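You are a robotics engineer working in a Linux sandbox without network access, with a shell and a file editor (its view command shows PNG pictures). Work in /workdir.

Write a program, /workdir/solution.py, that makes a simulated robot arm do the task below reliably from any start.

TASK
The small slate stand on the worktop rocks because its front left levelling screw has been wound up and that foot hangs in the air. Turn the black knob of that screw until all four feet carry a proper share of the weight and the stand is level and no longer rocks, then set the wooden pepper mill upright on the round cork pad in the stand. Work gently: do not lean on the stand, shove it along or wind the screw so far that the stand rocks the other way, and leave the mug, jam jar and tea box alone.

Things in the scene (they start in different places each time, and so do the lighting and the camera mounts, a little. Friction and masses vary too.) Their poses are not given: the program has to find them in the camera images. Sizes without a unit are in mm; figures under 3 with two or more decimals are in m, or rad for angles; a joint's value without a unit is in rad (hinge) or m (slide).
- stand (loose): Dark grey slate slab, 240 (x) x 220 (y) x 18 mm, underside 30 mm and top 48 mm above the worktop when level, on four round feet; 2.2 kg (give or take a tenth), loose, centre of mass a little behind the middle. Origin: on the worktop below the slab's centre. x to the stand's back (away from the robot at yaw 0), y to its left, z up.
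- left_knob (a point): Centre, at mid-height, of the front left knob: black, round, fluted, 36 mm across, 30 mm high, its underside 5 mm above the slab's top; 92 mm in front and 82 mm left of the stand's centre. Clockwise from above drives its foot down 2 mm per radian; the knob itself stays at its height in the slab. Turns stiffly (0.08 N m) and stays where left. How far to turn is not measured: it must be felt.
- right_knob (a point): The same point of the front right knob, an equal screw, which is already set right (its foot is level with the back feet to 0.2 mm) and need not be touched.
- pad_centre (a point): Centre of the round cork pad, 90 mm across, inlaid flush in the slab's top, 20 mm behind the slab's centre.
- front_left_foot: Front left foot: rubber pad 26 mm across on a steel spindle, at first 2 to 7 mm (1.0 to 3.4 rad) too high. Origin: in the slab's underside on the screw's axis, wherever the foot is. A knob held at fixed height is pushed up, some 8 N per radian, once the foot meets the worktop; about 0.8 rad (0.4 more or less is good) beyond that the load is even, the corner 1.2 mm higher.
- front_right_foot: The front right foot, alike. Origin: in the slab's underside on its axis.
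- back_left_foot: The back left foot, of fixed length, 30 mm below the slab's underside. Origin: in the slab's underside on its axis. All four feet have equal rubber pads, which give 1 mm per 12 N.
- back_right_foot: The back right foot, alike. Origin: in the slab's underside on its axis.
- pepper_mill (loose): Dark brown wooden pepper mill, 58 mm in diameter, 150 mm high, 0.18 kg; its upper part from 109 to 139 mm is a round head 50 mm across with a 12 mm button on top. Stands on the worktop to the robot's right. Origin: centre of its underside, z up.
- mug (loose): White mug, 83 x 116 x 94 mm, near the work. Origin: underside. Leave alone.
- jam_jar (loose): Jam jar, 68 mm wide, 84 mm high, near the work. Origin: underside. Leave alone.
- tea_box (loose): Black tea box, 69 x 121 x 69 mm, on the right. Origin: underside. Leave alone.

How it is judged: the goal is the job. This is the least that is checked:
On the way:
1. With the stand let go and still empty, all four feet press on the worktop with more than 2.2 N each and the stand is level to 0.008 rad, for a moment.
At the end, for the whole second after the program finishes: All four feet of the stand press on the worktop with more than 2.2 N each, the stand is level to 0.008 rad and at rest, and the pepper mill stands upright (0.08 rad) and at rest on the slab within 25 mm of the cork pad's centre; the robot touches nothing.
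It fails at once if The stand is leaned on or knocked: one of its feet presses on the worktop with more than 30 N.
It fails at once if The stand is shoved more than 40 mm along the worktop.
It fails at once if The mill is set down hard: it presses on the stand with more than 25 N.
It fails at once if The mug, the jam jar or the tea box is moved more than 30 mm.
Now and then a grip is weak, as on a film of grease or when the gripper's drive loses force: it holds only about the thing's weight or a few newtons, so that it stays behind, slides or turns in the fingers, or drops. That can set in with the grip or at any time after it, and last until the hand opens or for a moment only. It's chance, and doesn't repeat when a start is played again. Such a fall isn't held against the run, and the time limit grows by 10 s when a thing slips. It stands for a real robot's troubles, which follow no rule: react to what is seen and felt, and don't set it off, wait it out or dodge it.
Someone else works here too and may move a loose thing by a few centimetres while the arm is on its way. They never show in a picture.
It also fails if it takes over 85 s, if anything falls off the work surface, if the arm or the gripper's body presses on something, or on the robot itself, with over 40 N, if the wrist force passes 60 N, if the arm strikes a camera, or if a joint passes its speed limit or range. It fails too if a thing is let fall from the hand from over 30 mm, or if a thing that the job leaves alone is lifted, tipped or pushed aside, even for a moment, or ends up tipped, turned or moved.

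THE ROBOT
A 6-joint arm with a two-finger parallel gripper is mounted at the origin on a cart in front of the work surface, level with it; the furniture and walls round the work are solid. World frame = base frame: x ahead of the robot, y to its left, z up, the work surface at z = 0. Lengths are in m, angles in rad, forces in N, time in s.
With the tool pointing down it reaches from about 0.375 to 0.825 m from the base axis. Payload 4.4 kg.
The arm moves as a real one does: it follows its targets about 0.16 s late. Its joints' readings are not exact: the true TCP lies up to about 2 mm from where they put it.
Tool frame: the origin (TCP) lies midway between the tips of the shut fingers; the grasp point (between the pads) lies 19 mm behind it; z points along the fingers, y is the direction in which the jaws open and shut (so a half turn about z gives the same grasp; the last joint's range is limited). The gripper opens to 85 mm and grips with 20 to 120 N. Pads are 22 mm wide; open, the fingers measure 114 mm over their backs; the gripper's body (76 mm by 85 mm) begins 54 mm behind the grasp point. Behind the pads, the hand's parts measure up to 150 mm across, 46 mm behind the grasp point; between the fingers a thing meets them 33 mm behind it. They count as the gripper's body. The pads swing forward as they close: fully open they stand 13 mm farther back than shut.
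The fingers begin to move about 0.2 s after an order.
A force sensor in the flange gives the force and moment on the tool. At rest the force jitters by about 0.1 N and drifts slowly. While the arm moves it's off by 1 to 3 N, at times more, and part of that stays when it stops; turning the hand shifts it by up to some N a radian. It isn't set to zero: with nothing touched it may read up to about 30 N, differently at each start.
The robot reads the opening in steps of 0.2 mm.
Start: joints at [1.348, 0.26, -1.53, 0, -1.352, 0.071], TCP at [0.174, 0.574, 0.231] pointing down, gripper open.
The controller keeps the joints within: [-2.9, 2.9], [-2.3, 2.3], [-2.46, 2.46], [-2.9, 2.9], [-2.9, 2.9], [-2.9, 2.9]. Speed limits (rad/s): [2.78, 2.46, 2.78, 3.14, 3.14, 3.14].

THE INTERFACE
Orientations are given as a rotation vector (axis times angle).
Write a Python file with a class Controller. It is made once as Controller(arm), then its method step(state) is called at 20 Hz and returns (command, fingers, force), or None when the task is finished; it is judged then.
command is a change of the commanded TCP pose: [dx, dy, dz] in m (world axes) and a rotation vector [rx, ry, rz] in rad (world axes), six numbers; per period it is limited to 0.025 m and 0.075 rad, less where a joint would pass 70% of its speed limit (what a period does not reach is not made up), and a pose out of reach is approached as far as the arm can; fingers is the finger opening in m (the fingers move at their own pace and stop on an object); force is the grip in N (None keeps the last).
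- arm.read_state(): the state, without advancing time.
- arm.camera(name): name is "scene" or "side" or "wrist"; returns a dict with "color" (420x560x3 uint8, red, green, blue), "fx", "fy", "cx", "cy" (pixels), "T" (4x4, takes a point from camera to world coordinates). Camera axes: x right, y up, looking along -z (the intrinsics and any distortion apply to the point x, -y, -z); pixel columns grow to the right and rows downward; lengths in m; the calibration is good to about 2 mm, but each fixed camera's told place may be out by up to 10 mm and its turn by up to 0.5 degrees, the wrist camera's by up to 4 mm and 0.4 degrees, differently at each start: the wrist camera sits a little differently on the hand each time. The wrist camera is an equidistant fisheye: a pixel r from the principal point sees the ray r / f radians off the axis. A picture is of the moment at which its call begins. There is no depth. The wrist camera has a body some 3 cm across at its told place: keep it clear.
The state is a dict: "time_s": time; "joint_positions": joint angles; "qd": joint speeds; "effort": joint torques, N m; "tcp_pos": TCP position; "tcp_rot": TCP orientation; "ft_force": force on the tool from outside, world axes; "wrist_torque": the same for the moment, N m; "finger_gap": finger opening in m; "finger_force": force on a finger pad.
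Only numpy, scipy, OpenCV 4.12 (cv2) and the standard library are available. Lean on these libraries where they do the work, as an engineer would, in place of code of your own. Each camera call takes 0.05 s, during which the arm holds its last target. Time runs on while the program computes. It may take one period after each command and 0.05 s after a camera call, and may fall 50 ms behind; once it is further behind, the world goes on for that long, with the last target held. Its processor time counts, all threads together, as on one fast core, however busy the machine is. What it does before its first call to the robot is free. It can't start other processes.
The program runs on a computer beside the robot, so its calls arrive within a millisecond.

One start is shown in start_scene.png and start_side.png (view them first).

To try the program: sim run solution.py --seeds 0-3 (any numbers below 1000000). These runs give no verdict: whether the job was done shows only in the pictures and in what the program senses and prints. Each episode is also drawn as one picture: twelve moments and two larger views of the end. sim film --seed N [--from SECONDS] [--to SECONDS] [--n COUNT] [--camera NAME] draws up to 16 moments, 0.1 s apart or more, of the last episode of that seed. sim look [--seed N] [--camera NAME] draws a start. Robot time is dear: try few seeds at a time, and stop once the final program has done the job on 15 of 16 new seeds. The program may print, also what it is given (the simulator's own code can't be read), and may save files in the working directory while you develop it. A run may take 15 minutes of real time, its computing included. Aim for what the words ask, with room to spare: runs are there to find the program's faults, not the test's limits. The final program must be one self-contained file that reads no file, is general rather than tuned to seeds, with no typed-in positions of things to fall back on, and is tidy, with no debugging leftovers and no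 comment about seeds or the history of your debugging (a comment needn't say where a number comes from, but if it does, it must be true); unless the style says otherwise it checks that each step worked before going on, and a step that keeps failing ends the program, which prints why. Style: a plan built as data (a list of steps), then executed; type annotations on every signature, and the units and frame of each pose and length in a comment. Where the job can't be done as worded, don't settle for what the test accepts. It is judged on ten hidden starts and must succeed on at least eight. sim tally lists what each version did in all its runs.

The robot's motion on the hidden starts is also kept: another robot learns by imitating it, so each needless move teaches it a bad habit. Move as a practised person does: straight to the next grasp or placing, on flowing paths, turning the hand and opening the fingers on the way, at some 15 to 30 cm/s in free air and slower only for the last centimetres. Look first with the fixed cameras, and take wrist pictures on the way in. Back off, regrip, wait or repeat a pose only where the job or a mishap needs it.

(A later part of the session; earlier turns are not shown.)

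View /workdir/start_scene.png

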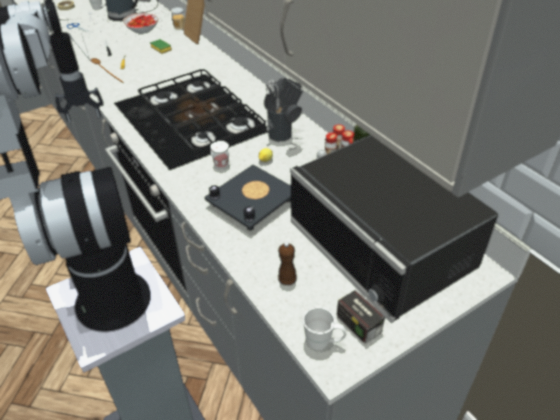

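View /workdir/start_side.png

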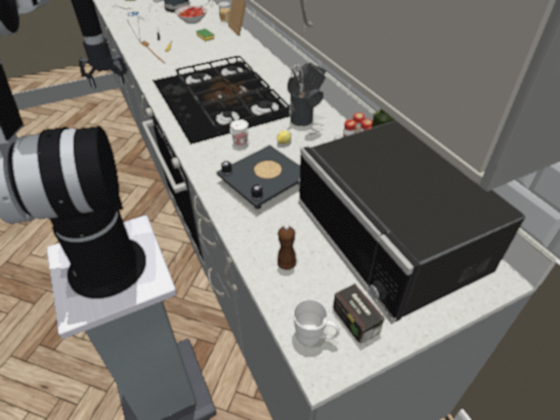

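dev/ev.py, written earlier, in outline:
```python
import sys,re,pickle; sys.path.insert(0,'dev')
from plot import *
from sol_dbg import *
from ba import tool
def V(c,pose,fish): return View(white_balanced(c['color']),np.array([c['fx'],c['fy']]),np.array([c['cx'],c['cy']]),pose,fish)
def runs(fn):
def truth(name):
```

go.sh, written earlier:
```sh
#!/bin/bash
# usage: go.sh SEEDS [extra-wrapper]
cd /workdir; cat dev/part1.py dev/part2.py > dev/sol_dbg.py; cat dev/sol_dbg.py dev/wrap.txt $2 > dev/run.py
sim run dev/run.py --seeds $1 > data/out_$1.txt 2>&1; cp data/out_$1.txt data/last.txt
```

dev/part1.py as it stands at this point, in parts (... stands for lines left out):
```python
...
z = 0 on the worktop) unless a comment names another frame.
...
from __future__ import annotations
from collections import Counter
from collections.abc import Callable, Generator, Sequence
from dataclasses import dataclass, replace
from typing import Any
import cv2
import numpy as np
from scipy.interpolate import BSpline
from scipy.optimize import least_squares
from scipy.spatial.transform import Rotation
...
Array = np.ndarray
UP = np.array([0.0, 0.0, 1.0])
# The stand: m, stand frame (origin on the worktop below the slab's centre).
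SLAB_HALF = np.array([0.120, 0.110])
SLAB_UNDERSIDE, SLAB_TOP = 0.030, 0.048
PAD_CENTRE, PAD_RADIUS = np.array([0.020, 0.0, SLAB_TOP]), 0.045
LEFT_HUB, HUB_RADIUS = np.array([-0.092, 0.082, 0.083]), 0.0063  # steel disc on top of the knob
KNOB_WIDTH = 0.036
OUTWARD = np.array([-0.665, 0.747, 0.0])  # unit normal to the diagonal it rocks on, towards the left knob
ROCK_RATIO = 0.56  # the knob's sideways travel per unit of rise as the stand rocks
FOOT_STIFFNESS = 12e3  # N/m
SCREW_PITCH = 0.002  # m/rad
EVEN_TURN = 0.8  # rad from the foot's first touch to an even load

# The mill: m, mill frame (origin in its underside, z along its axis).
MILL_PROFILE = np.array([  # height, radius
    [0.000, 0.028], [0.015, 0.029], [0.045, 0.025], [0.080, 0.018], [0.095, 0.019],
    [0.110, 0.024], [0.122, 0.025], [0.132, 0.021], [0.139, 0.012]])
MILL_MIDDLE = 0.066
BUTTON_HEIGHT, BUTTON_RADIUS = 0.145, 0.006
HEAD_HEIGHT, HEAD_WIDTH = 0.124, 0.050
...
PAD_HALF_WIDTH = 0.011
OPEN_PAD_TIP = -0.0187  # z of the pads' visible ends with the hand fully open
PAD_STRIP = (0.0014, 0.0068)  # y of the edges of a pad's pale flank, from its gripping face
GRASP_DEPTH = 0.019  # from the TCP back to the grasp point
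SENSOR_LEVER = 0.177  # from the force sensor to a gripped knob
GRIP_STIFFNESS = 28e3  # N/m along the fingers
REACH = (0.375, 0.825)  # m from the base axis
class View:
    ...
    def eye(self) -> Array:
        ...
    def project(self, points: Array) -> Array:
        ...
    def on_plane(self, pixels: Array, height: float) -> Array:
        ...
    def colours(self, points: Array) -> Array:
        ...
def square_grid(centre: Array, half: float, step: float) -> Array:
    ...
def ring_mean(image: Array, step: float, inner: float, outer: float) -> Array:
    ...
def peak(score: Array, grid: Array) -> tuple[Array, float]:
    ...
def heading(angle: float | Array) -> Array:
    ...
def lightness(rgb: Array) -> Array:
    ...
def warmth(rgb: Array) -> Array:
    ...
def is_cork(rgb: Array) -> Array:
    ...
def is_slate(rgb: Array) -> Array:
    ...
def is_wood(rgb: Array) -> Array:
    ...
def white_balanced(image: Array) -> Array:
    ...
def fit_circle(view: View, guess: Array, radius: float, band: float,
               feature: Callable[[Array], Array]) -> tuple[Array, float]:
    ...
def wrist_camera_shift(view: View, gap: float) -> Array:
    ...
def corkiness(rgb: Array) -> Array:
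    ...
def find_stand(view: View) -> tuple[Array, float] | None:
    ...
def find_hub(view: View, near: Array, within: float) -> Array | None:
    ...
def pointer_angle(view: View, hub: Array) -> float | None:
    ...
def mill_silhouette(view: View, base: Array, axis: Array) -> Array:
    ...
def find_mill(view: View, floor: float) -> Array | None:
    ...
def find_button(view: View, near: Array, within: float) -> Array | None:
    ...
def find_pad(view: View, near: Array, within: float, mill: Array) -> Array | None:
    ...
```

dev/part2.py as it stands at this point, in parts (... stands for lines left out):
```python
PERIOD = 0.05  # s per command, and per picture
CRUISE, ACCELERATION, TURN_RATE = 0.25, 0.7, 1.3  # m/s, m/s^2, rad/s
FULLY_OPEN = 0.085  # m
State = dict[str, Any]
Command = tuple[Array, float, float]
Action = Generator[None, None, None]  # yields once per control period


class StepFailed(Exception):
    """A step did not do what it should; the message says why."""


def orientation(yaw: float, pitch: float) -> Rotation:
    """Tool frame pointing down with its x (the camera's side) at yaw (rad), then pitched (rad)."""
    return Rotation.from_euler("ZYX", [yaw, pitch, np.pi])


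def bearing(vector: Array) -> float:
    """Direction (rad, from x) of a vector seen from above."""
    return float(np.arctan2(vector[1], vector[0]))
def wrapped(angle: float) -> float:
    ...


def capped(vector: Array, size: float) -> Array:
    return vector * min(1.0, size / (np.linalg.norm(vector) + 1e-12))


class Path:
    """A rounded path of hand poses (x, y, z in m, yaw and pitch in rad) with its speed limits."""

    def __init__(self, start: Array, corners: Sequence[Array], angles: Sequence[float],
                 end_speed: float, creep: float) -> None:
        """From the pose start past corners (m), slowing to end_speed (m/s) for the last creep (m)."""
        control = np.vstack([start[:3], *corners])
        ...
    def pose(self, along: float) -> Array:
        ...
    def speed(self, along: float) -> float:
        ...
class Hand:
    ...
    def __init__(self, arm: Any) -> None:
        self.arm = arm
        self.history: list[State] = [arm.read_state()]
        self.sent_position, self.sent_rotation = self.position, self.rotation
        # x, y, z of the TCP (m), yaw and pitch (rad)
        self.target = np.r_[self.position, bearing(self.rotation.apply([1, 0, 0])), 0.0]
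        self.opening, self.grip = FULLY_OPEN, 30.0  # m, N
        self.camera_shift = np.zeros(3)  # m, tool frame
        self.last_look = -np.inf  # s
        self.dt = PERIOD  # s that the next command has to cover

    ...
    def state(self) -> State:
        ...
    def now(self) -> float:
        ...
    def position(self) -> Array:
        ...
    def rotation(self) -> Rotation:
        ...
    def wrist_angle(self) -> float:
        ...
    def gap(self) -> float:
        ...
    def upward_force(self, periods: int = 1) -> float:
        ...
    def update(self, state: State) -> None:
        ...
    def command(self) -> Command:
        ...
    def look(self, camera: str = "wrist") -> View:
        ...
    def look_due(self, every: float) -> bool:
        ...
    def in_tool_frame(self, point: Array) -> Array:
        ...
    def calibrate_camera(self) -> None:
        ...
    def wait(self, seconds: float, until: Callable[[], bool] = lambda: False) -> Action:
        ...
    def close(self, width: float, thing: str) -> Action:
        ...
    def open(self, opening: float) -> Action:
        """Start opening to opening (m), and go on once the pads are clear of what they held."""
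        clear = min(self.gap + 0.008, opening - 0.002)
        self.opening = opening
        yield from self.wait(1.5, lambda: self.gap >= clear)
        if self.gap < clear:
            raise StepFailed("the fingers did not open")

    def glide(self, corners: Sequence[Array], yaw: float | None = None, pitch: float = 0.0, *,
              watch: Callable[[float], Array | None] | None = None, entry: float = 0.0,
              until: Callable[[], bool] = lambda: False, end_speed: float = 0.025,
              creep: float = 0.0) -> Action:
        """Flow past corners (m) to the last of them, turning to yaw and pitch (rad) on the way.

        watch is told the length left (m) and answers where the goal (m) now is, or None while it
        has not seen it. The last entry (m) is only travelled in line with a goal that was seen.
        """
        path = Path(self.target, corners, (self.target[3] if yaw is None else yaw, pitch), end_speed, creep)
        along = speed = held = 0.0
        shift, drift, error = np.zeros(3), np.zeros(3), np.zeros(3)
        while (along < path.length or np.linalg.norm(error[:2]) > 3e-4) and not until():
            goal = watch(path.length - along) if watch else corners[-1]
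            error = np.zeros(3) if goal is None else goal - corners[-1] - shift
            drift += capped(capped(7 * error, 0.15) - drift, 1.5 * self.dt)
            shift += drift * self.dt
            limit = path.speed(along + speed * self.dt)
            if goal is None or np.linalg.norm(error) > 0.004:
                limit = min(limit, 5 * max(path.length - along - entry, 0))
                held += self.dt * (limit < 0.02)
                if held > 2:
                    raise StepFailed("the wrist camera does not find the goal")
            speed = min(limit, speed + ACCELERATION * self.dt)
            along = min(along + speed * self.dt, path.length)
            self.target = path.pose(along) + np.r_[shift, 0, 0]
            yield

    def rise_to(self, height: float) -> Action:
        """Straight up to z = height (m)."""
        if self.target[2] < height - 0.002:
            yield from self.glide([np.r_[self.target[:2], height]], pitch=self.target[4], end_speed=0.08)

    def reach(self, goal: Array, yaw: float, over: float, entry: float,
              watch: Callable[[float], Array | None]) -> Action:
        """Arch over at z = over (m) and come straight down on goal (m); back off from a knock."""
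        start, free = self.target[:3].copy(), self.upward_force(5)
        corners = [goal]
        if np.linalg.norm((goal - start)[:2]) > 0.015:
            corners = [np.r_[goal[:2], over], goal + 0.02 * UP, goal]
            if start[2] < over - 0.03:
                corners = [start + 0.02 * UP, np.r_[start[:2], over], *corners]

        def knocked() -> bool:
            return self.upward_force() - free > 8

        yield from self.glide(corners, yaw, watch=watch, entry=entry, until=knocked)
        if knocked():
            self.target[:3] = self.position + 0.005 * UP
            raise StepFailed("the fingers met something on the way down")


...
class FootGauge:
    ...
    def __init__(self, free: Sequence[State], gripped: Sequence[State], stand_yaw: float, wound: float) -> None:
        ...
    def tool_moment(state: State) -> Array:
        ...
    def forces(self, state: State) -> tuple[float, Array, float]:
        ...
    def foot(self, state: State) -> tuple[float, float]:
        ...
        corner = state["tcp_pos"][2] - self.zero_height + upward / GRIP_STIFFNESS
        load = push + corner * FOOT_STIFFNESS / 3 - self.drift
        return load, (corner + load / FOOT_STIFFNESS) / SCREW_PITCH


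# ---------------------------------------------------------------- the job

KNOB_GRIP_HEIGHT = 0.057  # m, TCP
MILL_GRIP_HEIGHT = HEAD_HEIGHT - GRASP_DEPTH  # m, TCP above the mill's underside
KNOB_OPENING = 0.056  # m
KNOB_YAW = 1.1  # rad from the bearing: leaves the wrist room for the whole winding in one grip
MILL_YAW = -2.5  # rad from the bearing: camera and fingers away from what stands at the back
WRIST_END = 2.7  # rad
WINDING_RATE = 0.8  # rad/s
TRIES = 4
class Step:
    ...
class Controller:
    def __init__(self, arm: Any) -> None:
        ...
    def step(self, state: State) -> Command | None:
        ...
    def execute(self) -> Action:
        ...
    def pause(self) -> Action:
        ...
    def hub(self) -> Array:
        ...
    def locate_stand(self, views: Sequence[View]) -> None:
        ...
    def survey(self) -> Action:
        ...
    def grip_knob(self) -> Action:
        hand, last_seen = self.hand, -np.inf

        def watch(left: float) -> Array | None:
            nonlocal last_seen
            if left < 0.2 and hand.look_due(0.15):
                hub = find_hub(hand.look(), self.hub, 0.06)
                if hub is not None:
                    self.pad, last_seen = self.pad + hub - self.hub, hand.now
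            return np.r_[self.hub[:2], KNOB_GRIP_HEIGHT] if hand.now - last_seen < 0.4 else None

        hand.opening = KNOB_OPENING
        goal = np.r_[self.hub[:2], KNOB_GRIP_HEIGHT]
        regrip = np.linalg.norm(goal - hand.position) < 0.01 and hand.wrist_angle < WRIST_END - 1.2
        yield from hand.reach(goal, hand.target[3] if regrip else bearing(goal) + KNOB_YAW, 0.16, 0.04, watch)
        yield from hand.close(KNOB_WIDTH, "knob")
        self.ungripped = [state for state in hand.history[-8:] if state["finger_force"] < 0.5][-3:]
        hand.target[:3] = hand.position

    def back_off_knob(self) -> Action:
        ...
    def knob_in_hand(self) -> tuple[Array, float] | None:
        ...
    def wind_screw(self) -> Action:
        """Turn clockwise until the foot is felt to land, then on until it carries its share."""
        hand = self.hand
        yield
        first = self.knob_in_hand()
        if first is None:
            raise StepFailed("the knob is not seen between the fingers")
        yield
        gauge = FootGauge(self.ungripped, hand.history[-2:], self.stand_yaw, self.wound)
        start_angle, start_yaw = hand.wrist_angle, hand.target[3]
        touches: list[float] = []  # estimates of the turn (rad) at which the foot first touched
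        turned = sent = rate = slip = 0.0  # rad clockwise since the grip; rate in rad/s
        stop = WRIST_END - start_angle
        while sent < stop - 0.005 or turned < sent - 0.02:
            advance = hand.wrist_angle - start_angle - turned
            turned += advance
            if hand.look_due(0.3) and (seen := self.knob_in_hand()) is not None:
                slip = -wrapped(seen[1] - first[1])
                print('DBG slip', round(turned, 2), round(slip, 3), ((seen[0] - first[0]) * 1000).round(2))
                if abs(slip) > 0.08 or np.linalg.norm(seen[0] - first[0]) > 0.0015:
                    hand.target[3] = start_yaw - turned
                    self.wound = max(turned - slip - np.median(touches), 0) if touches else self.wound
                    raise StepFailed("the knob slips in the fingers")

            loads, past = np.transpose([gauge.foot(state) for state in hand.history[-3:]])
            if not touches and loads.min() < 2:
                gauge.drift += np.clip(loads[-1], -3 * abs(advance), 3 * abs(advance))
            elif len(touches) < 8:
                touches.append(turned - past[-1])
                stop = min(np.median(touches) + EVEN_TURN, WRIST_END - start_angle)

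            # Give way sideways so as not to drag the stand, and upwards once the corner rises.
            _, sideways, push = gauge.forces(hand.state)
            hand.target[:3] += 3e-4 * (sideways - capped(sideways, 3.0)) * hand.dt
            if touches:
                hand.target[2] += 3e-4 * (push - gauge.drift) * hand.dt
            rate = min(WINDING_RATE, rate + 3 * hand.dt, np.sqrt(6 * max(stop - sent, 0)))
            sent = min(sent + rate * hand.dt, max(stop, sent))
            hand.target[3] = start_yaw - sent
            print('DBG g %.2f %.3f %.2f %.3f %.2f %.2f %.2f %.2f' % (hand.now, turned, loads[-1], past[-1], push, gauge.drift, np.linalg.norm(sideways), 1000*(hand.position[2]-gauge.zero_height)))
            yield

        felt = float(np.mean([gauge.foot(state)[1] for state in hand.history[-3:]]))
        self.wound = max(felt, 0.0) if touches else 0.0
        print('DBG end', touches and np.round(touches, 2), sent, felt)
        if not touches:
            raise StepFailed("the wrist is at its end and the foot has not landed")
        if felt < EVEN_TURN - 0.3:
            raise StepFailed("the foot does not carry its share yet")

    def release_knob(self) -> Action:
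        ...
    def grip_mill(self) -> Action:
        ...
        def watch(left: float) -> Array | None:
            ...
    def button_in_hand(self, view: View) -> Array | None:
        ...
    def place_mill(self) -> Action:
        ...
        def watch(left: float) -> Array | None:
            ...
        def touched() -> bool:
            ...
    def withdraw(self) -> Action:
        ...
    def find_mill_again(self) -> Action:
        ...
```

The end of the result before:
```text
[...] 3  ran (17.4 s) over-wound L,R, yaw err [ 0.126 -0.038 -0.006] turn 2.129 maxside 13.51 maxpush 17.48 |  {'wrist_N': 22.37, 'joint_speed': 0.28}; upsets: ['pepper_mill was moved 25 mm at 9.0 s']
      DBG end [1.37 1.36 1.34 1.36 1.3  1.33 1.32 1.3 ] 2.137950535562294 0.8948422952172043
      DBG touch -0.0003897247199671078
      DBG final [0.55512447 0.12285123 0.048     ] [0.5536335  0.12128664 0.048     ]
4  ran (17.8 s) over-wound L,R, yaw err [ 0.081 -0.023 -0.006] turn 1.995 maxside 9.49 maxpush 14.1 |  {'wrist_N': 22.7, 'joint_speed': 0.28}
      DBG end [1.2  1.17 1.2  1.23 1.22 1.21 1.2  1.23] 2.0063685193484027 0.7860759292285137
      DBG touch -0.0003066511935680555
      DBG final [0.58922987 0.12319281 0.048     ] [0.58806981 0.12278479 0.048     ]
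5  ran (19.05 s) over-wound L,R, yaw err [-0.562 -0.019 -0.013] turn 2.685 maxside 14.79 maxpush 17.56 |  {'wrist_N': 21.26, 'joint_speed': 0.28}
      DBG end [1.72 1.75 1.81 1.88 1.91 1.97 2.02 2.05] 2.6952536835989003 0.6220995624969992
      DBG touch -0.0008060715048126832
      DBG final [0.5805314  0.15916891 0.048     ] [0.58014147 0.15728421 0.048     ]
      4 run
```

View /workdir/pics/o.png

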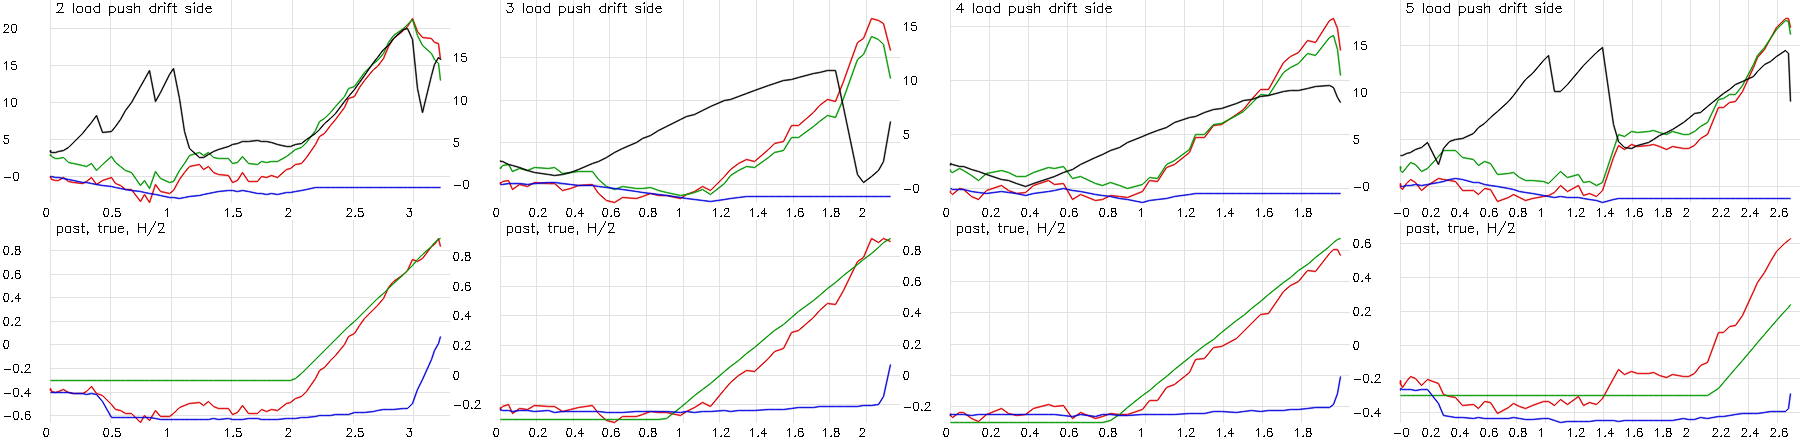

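```bash
cd /workdir; cp data/last.txt data/A.txt; cat > dev/raw.py <<'E'
import sys; sys.path.insert(0,'dev')
from ev import *
cols=[]
for seed,blk,name in runs(sys.argv[1]):
    d=load(name+'.log'); i0=np.argmax(d['finger_force']>5); i1=i0+np.argmax(d['finger_force'][i0:]<5); s=slice(i0-4,i1+4)
    r=R.from_rotvec(d['tcp_rot']); t=d['time_s'][s]
    F=d['ft_force']-d['ft_force'][i0-3:i0].mean(0); Mt=r.inv().apply(d['wrist_torque']); M=r.apply(Mt-Mt[i0-3:i0].mean(0)); lat=np.cross(UP,M)/.177
    Ft=r.inv().apply(d['ft_force']); F2=r.apply(Ft-Ft[i0-3:i0].mean(0))
    z=r.apply([0,0,1]); 
    cols.append(np.vstack([panel(t,[F[s,2],*lat[s,:2].T],f'{seed} Fz, latM x y',450,240),panel(t,[*(F-lat)[s,:2].T,*(F2-lat)[s,:2].T],'F-latM',450,200),
      panel(t,((d['tcp_pos']-d['tcp_pos'][i0])[s]*1000).T,'pos',450,200),panel(t,((d['target'][:,:3]-d['tcp_pos'][i0])[s]*1000).T,'target',450,200),panel(t,((z-z[i0])[s,:2]*1000).T,'tilt mrad',450,160),panel(t,((d['joint_positions']-d['joint_positions'][i0])[s,:5]*1000).T,'joints mrad',450,200)]))
cv2.imwrite('pics/o.png',np.hstack(cols[:4]))
E
python3 dev/raw.py data/A.txt
```

View /workdir/pics/o.png

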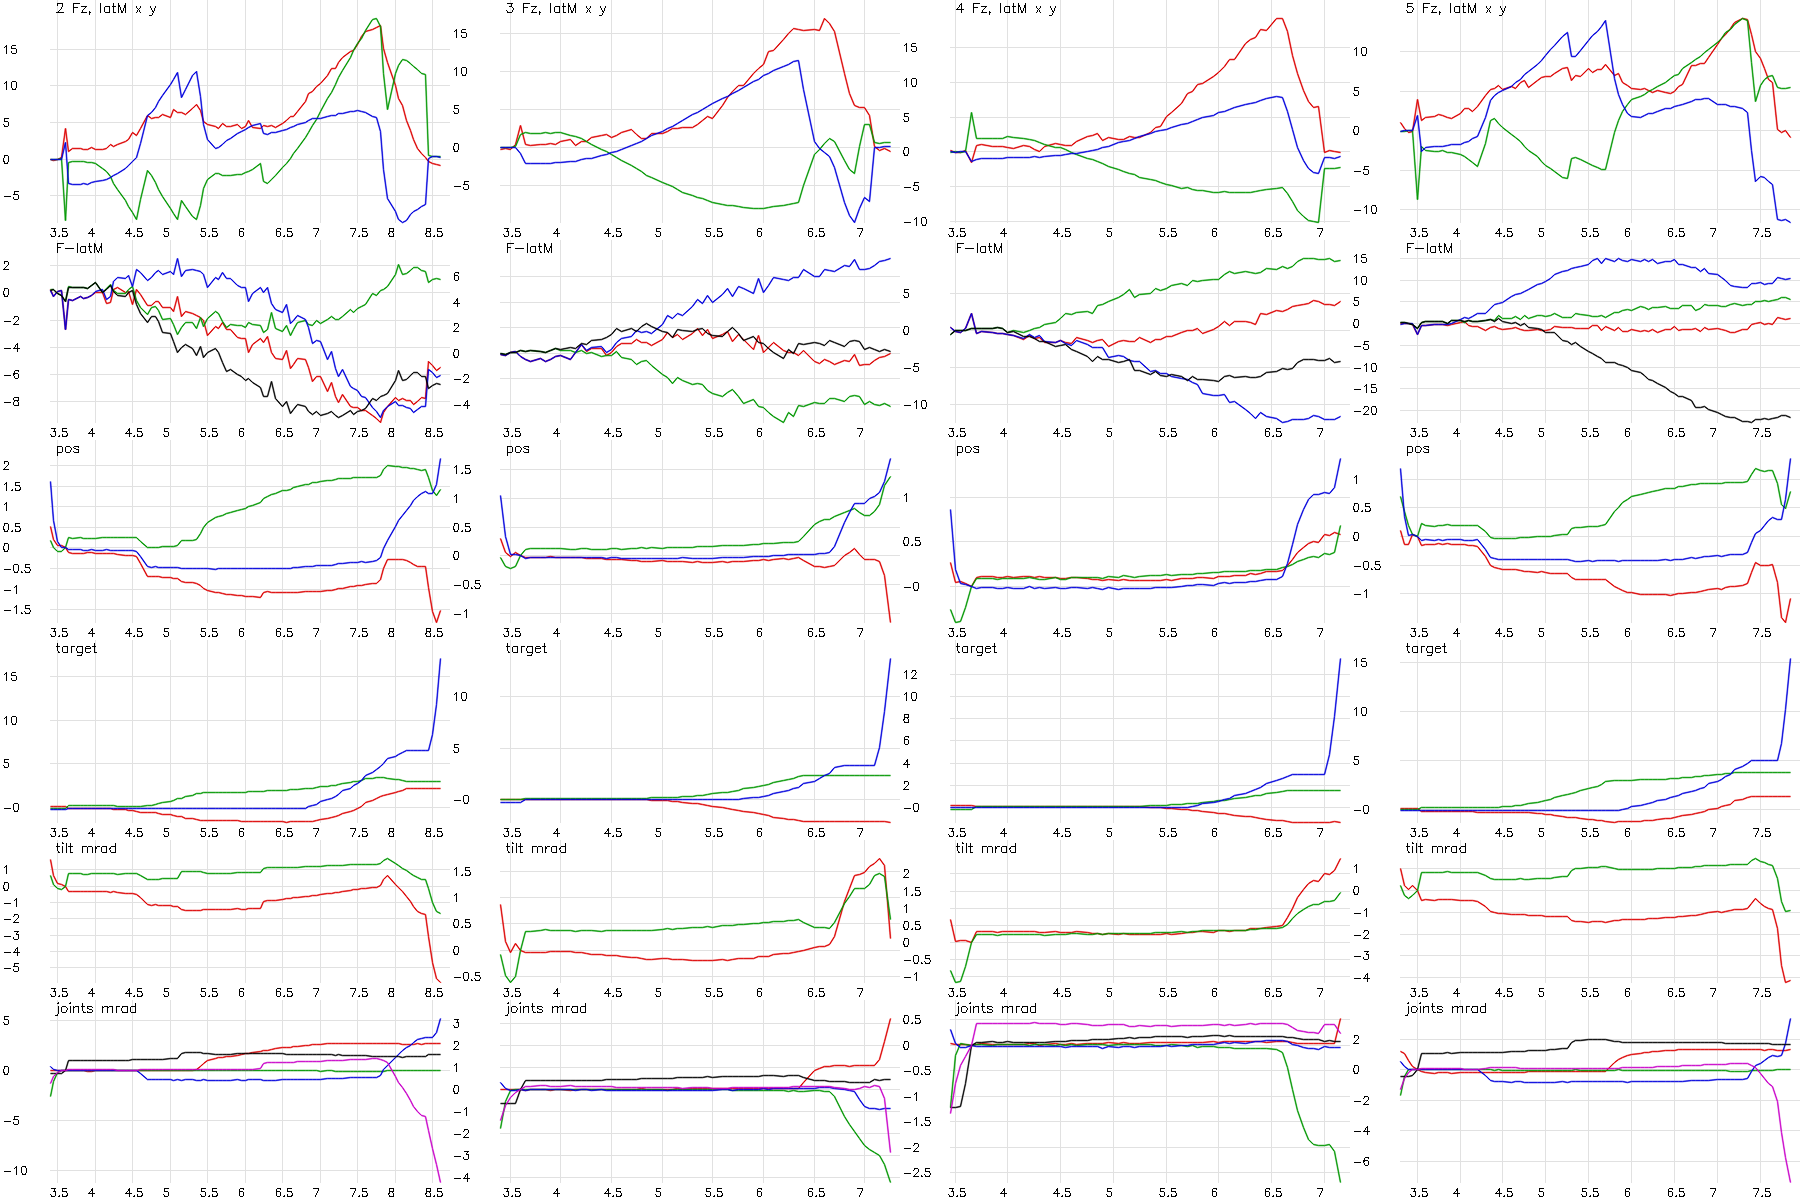

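```bash
cd /workdir; python3 - <<'E'
s=open('dev/part1.py').read()
s=s.replace("ROCK_RATIO = 0.56  # the knob's sideways travel per unit of rise as the stand rocks\n","SIDEWAYS_SHARE = 0.37  # N down on the knob that balance 1 N pulling it inwards\nROCK_ANGLE = 0.01  # rad that the stand leans outwards while the foot hangs\n")
open('dev/part1.py','w').write(s)
s=open('dev/part2.py').read()
def rep(a,b,n=1):
    global s
    assert s.count(a)>=1,a
    s=s.replace(a,b)
rep('''def orientation(yaw: float, pitch: float) -> Rotation:
    """Tool frame pointing down with its x (the camera's side) at yaw (rad), then pitched (rad)."""
    return Rotation.from_euler("ZYX", [yaw, pitch, np.pi])''','''def orientation(yaw: float, lean_x: float, lean_y: float) -> Rotation:
    """Tool frame pointing down with its x (the camera's side) at yaw, then leaned about x and y (rad)."""
    return Rotation.from_rotvec([lean_x, lean_y, 0]) * Rotation.from_euler("ZX", [yaw, np.pi])''')
rep("yaw and pitch in rad","yaw and lean in rad")
rep("yaw and pitch (rad)\n        self.target = np.r_[self.position, bearing(self.rotation.apply([1, 0, 0])), 0.0]","yaw and lean about x and y (rad)\n        self.target = np.r_[self.position, bearing(self.rotation.apply([1, 0, 0])), 0.0, 0.0]")
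rep("yaw: float | None = None, pitch: float = 0.0, *,","yaw: float | None = None, lean: Sequence[float] = (0, 0), *,")
rep("to yaw and pitch (rad)","to yaw and lean (rad)")
rep("else yaw, pitch)","else yaw, *lean)")
rep("np.r_[shift, 0, 0]","np.r_[shift, 0, 0, 0]")
rep("pitch=self.target[4], ","lean=self.target[4:], ")
rep("watch: Callable[[float], Array | None]) -> Action:","watch: Callable[[float], Array | None], lean: Sequence[float] = (0, 0)) -> Action:")
rep("self.glide(corners, yaw, watch","self.glide(corners, yaw, lean, watch")
rep("ROCK_RATIO","SIDEWAYS_SHARE")
rep("KNOB_GRIP_HEIGHT = 0.057","KNOB_GRIP_HEIGHT = 0.066")
rep("FULLY_OPEN, 30.0","FULLY_OPEN, 20.0")
rep("bearing(goal) + KNOB_YAW, 0.16, 0.04, watch)","bearing(goal) + KNOB_YAW, 0.16, 0.03, watch, lean[:2])")
rep("        regrip = np","        lean = ROCK_ANGLE * np.cross(UP, Rotation.from_euler(\"z\", self.stand_yaw).apply(OUTWARD))\n        regrip = np")
rep("        hand.target[:3] = hand.position\n\n    def back","\n    def back")
a=s.index("            if not touches and loads.min() < 2:"); b=s.index("            rate = min(WINDING")
s=s[:a]+'''            if loads.min() < 3:
                gauge.drift += np.clip(loads[-1], -1.5 * abs(advance), 1.5 * abs(advance))
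                touches = []
            else:
                touches.append(turned - past[-1])
            stop = min(np.median(touches) + EVEN_TURN if touches else np.inf, WRIST_END - start_angle)
            _, sideways, push = gauge.forces(hand.state)
'''+s[b:]
rep("print('DBG end', touches and np.round(touches, 2), sent, felt)","print('DBG end', touches and np.round(touches[::2], 2), round(sent, 2), round(felt, 2))")
open('dev/part2.py','w').write(s)
E
dev/go.sh 4-7; cp data/last.txt data/B.txt; python3 dev/ev.py data/B.txt; cp pics/o.png pics/o2.png; python3 dev/raw.py data/B.txt
```

View /workdir/pics/o2.png

View /workdir/pics/o.png

```text
4  ran (17.65 s) over-wound L,R, yaw err [-0.025 -0.023 -0.006] turn 1.887 maxside 12.87 maxpush 12.23 |  {'wrist_N': 19.75, 'joint_speed': 0.28}
      DBG end [1.09 1.09 1.15 1.13 1.09 1.08 1.07] 1.9 0.8
      DBG touch -0.0004940347596218281
      DBG final [0.58838501 0.12246901 0.048     ] [0.58796915 0.12281683 0.048     ]
5  ran (19.2 s) over-wound L,R, yaw err [-0.316 -0.019 -0.013] turn 2.927 maxside 13.48 maxpush 12.96 |  {'wrist_N': 21.12, 'joint_speed': 0.28}
      DBG end [2.17 2.13 2.15 2.14 2.17 2.15] 2.95 0.78
      DBG touch -0.0007681815047145685
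      DBG final [0.58073323 0.15878873 0.048     ] [0.58032878 0.15716193 0.048     ]
6  ran (16.75 s) over-wound L,R, yaw err [ 0.041  0.029 -0.016] turn 1.051 maxside 17.04 maxpush 12.32 |  {'wrist_N': 22.36, 'joint_speed': 0.35}
      DBG end [0.24 0.25 0.29 0.25 0.3  0.28 0.26 0.23] 1.06 0.8
      DBG touch -0.00031210818823179665
      DBG final [0.5690239 0.1087823 0.048    ] [0.56815908 0.10761975 0.048     ]
7  ran (18.0 s) over-wound L,R, yaw err [-0.035  0.077  0.021] turn 2.615 maxside 9.69 maxpush 12.91 |  {'wrist_N': 18.61, 'joint_speed': 0.28}
      DBG end [1.86 1.83 1.86 1.82 1.82 1.79 1.81] 2.63 0.81
      DBG touch -0.0005292931101957971
      DBG final [0.5719097  0.16745003 0.048     ] [0.57196876 0.16733749 0.048     ]
      4 run
```

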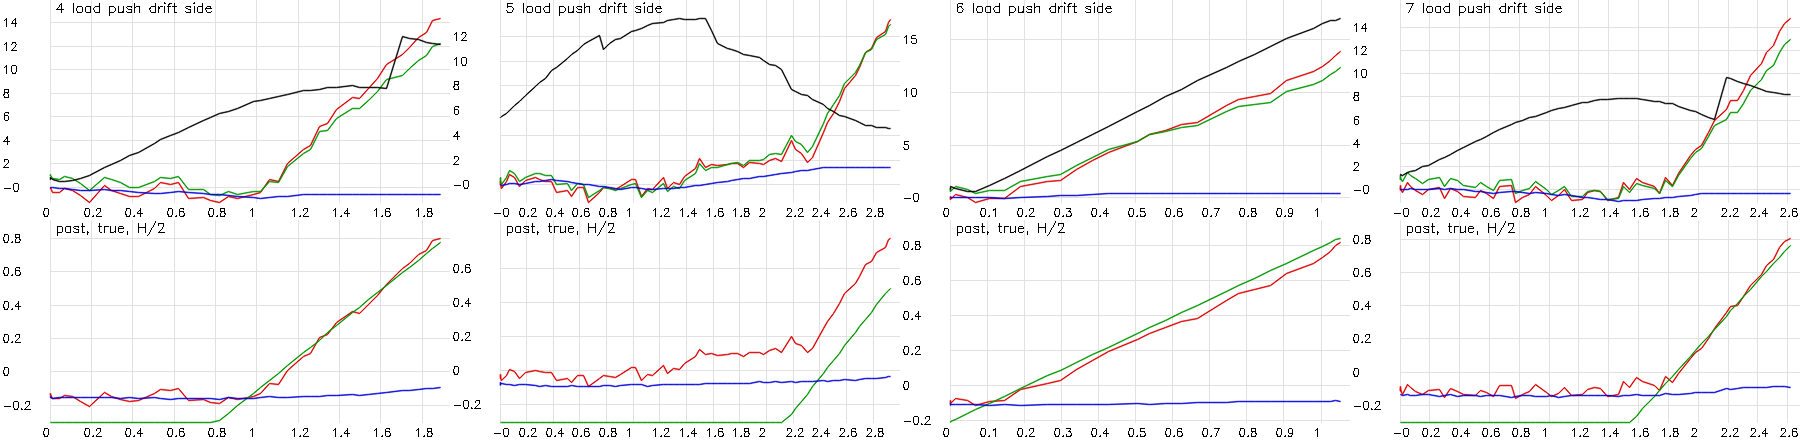

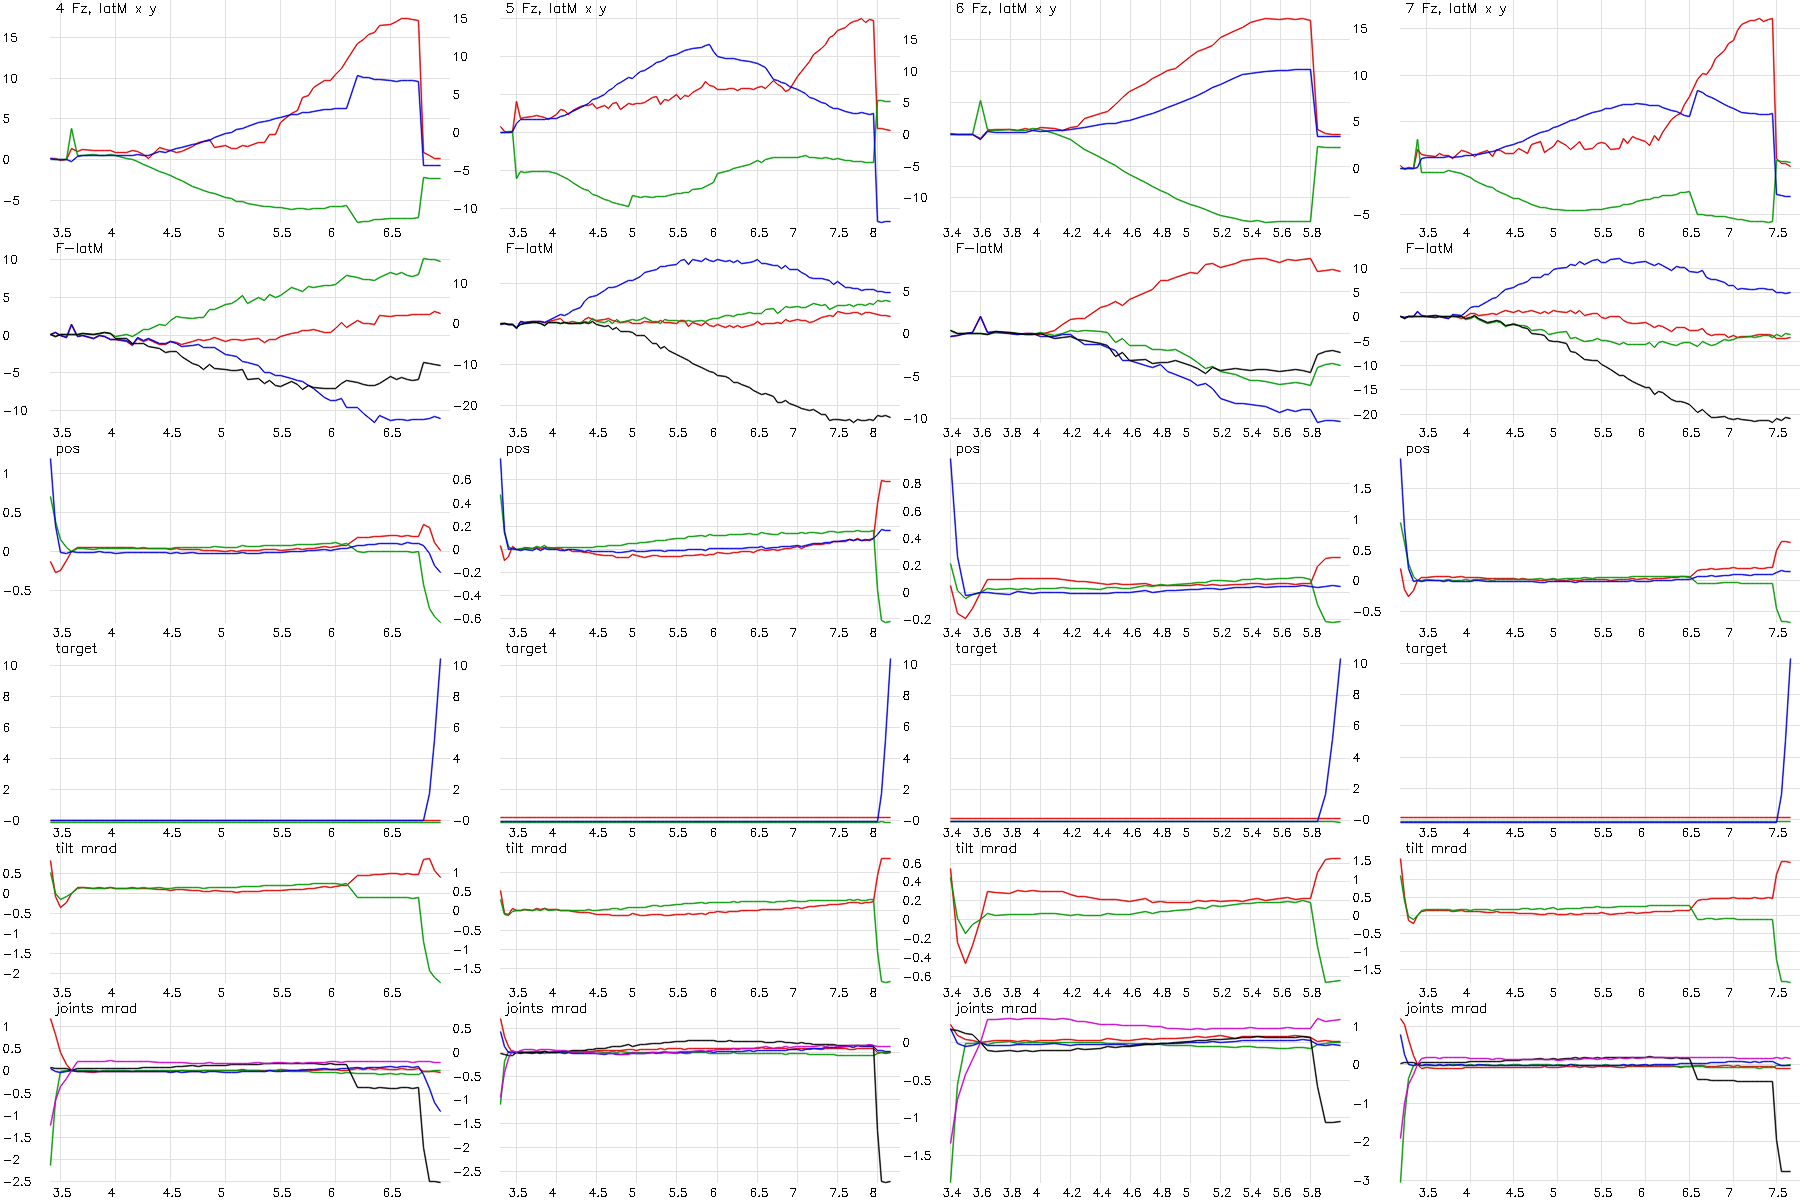

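```bash
cd /workdir; cat > dev/bias.py <<'E'
import sys; sys.path.insert(0,'dev')
from ev import *
cols=[]
for fn in sys.argv[1:]:
  for seed,blk,name in runs(fn):
    d=load(name+'.log'); r=R.from_rotvec(d['tcp_rot']); t=d['time_s']; m=d['finger_force']<.1
    Mt=r.inv().apply(d['wrist_torque']); Ft=r.inv().apply(d['ft_force'])
    cols.append(np.vstack([panel(t,Ft.T-Ft[0][:,None],f'{seed} F tool',450,240),panel(t,Mt.T-Mt[0][:,None],'M tool',450,240),panel(t,[d['joint_positions'][:,5],d['joint_positions'][:,0],d['finger_force']/20],'q6 q1',450,140)]))
while len(cols)%4: cols.append(cols[0]*0)
cv2.imwrite('pics/o.png',np.vstack([np.hstack(cols[i:i+4]) for i in range(0,len(cols),4)]))
E
python3 dev/bias.py data/B.txt data/A.txt
```

View /workdir/pics/o.png

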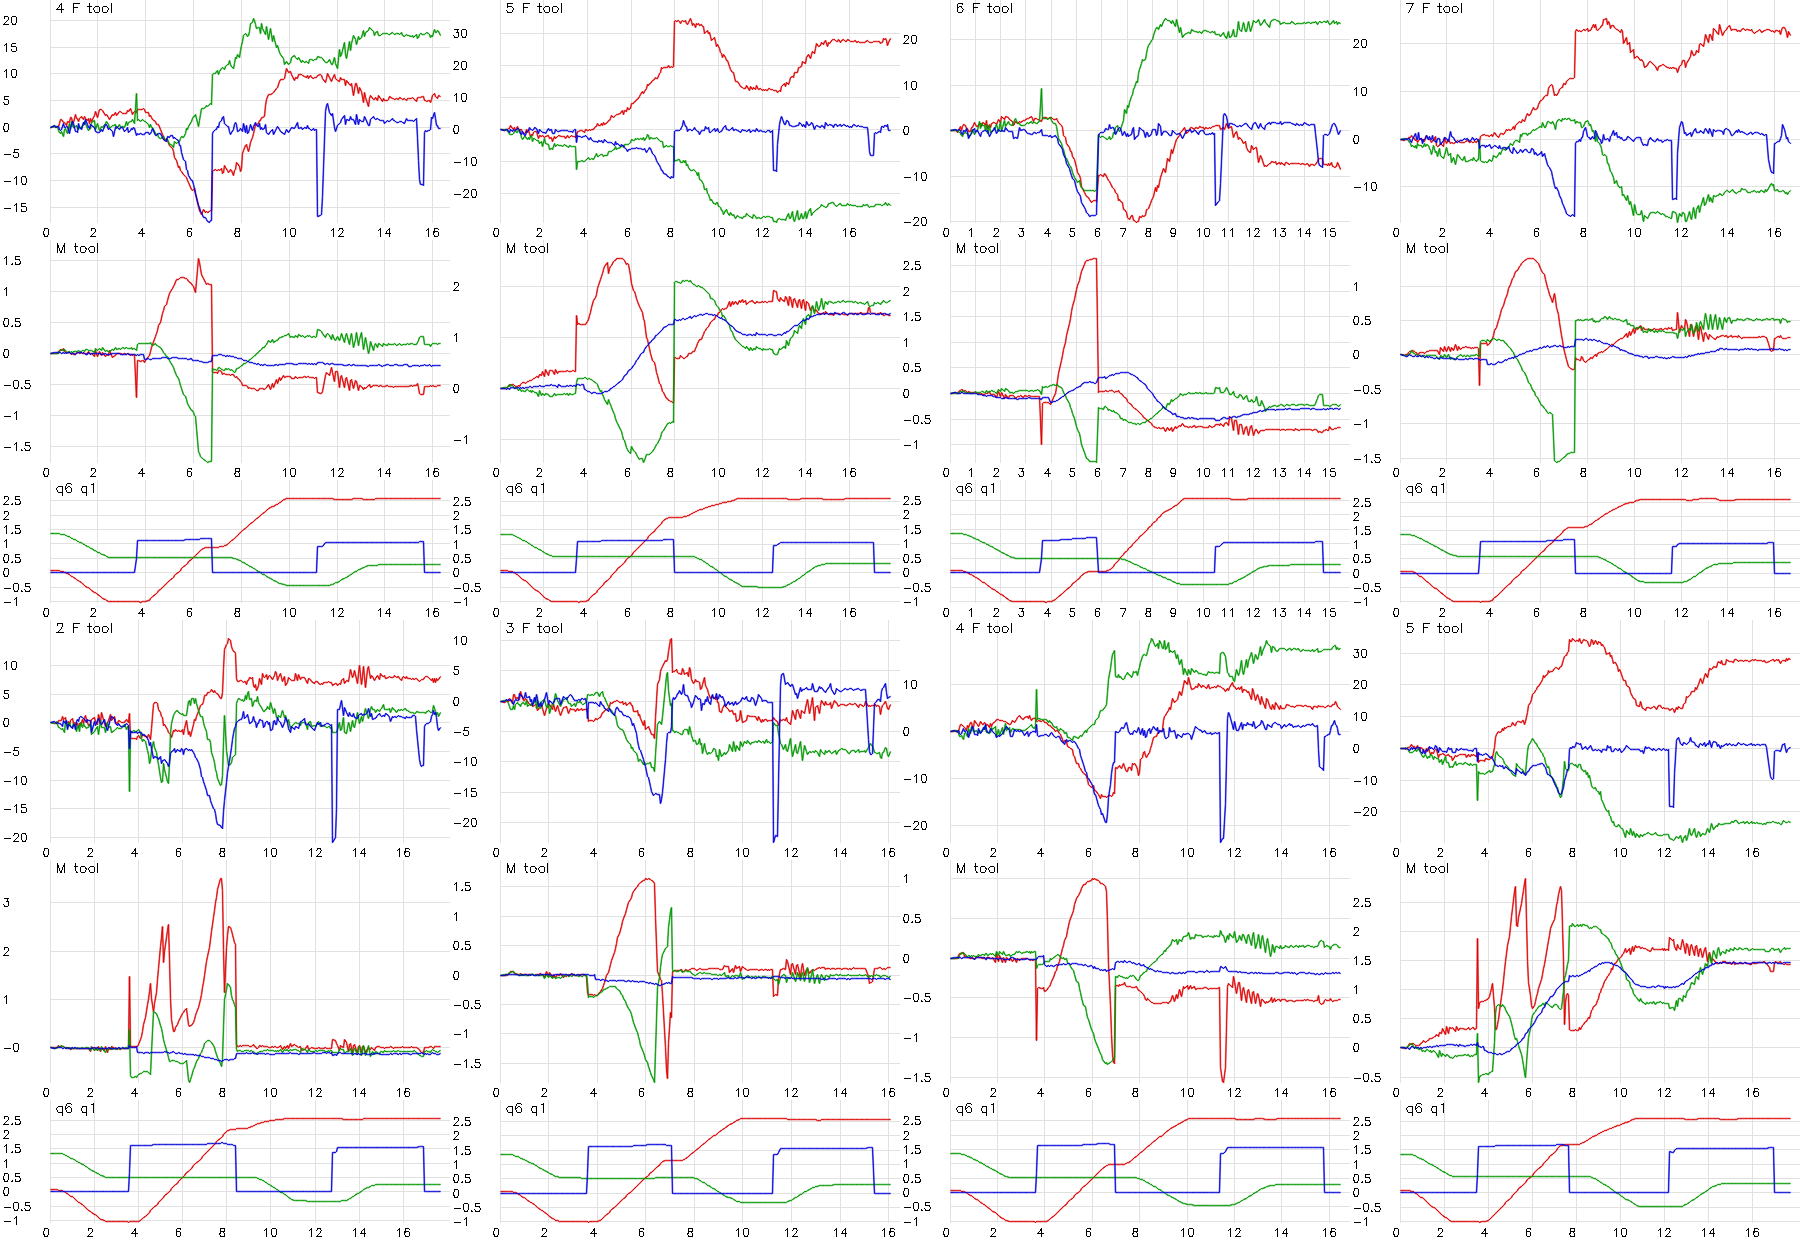

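```bash
cd /workdir; cat > dev/bias2.py <<'E'
import sys; sys.path.insert(0,'dev')
from ev import *
items=[(seed,load(name+'.log')) for fn in ('data/B.txt','data/A.txt') for seed,blk,name in runs(fn)]
for f in sorted(glob.glob('data/f_*')):
    L=pickle.load(open(f,'rb'))['log']; items.append(('fly',{k:np.array([s[k] for s in L]) for k in L[0]}))
cols=[]
for seed,d in items:
    r=R.from_rotvec(d['tcp_rot']); m=np.convolve(d['finger_force'],np.ones(5),'same')<.1; x=r.apply([1,0,0]); psi=np.unwrap(np.arctan2(x[:,1],x[:,0]))
    Y=np.c_[d['ft_force'],d['wrist_torque']]
    A=np.c_[np.ones(len(psi)),np.cos(psi),np.sin(psi)]
    c=np.linalg.lstsq(A[m],Y[m],rcond=None)[0]; print(seed,'resid',(Y-A@c)[m].std(0)); print(c)
    cols.append(np.vstack([panel(psi[m],Y[m,:3].T,f'{seed} Fw vs yaw',450,200),panel(psi[m],Y[m,3:].T,'Mw',450,200)]))
while len(cols)%4: cols.append(cols[0]*0)
cv2.imwrite('pics/o.png',np.vstack([np.hstack(cols[i:i+4]) for i in range(0,len(cols),4)]))
E
python3 dev/bias2.py
```

View /workdir/pics/o.png

```text
4 resid [0.625 0.695 0.697 0.022 0.02  0.007]
[[-8.983  2.408 -4.103  0.079  0.274 -0.065]
 [-4.192  3.723 -0.258  0.15   0.097 -0.084]
 [-3.487 -4.431  0.144 -0.102  0.134 -0.069]]
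5 resid [0.595 0.588 0.641 0.03  0.024 0.012]
[[  4.084 -17.579  -2.533  -1.081  -0.247  -0.182]
 [  3.58    2.894  -0.244   0.096  -0.259   0.269]
 [ -2.725   3.378   0.211   0.262   0.072   0.686]]
6 resid [0.535 0.555 0.682 0.024 0.021 0.009]
[[-8.866  9.637  1.969  0.289  0.259  0.197]
 [ 6.509 -0.42  -0.134 -0.061 -0.149 -0.455]
 [ 0.634  6.519  0.012  0.142 -0.073  0.079]]
7 resid [0.628 0.568 0.646 0.023 0.02  0.007]
[[ -0.316 -12.514   1.089  -0.279   0.011  -0.053]
 [  2.726  -2.438  -0.343  -0.027  -0.071  -0.127]
 [  2.7     2.546   0.18    0.065  -0.051   0.114]]
2 resid [0.533 0.577 0.648 0.024 0.02  0.007]
[[ -2.919  -2.938 -16.992   0.028  -0.028  -0.001]
 [ -0.495  -2.44   -0.764   0.296  -0.033  -0.036]
 [  2.504  -0.536   0.428   0.017   0.28   -0.051]]
3 resid [0.546 0.612 0.68  0.023 0.019 0.006]
[[ 3.798 -1.649  0.238 -0.018 -0.049 -0.004]
 [ 1.906 -0.849 -0.206  0.001 -0.026 -0.006]
 [ 0.881  2.023  0.147  0.022 -0.011 -0.034]]
4 resid [0.673 0.68  0.693 0.023 0.021 0.007]
[[-8.978  2.37  -4.097  0.073  0.271 -0.063]
 [-4.168  3.742 -0.236  0.147  0.093 -0.082]
 [-3.504 -4.445  0.094 -0.099  0.137 -0.069]]
5 resid [0.63  0.651 0.617 0.031 0.023 0.012]
[[  4.13  -17.697  -2.581  -1.096  -0.249  -0.183]
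 [  3.736   2.878  -0.454   0.081  -0.266   0.274]
 [ -2.781   3.459   0.258   0.274   0.073   0.69 ]]
fly resid [0.427 0.533 0.45  0.022 0.014 0.007]
[[  3.754   0.668 -19.334   0.026  -0.131  -0.102]
 [ 11.316   1.244   0.025  -0.138  -0.339  -0.03 ]
 [ -1.332  11.352   0.033   0.336  -0.135  -0.015]]
fly resid [0.422 0.492 0.476 0.02  0.013 0.007]
[[-2.863 -4.695 -4.851 -0.024  0.012 -0.12 ]
 [-4.573 -6.158  0.022 -0.008  0.102 -0.089]
 [ 5.968 -4.448  0.004 -0.101 -0.006  0.022]]
fly resid [0.431 0.496 0.458 0.02  0.014 0.007]
[[ -2.935  -3.062 -16.483   0.024  -0.026  -0.003]
 [ -0.5    -2.633  -0.008   0.273  -0.025  -0.041]
 [  2.655  -0.479   0.001   0.027   0.277  -0.051]]
```

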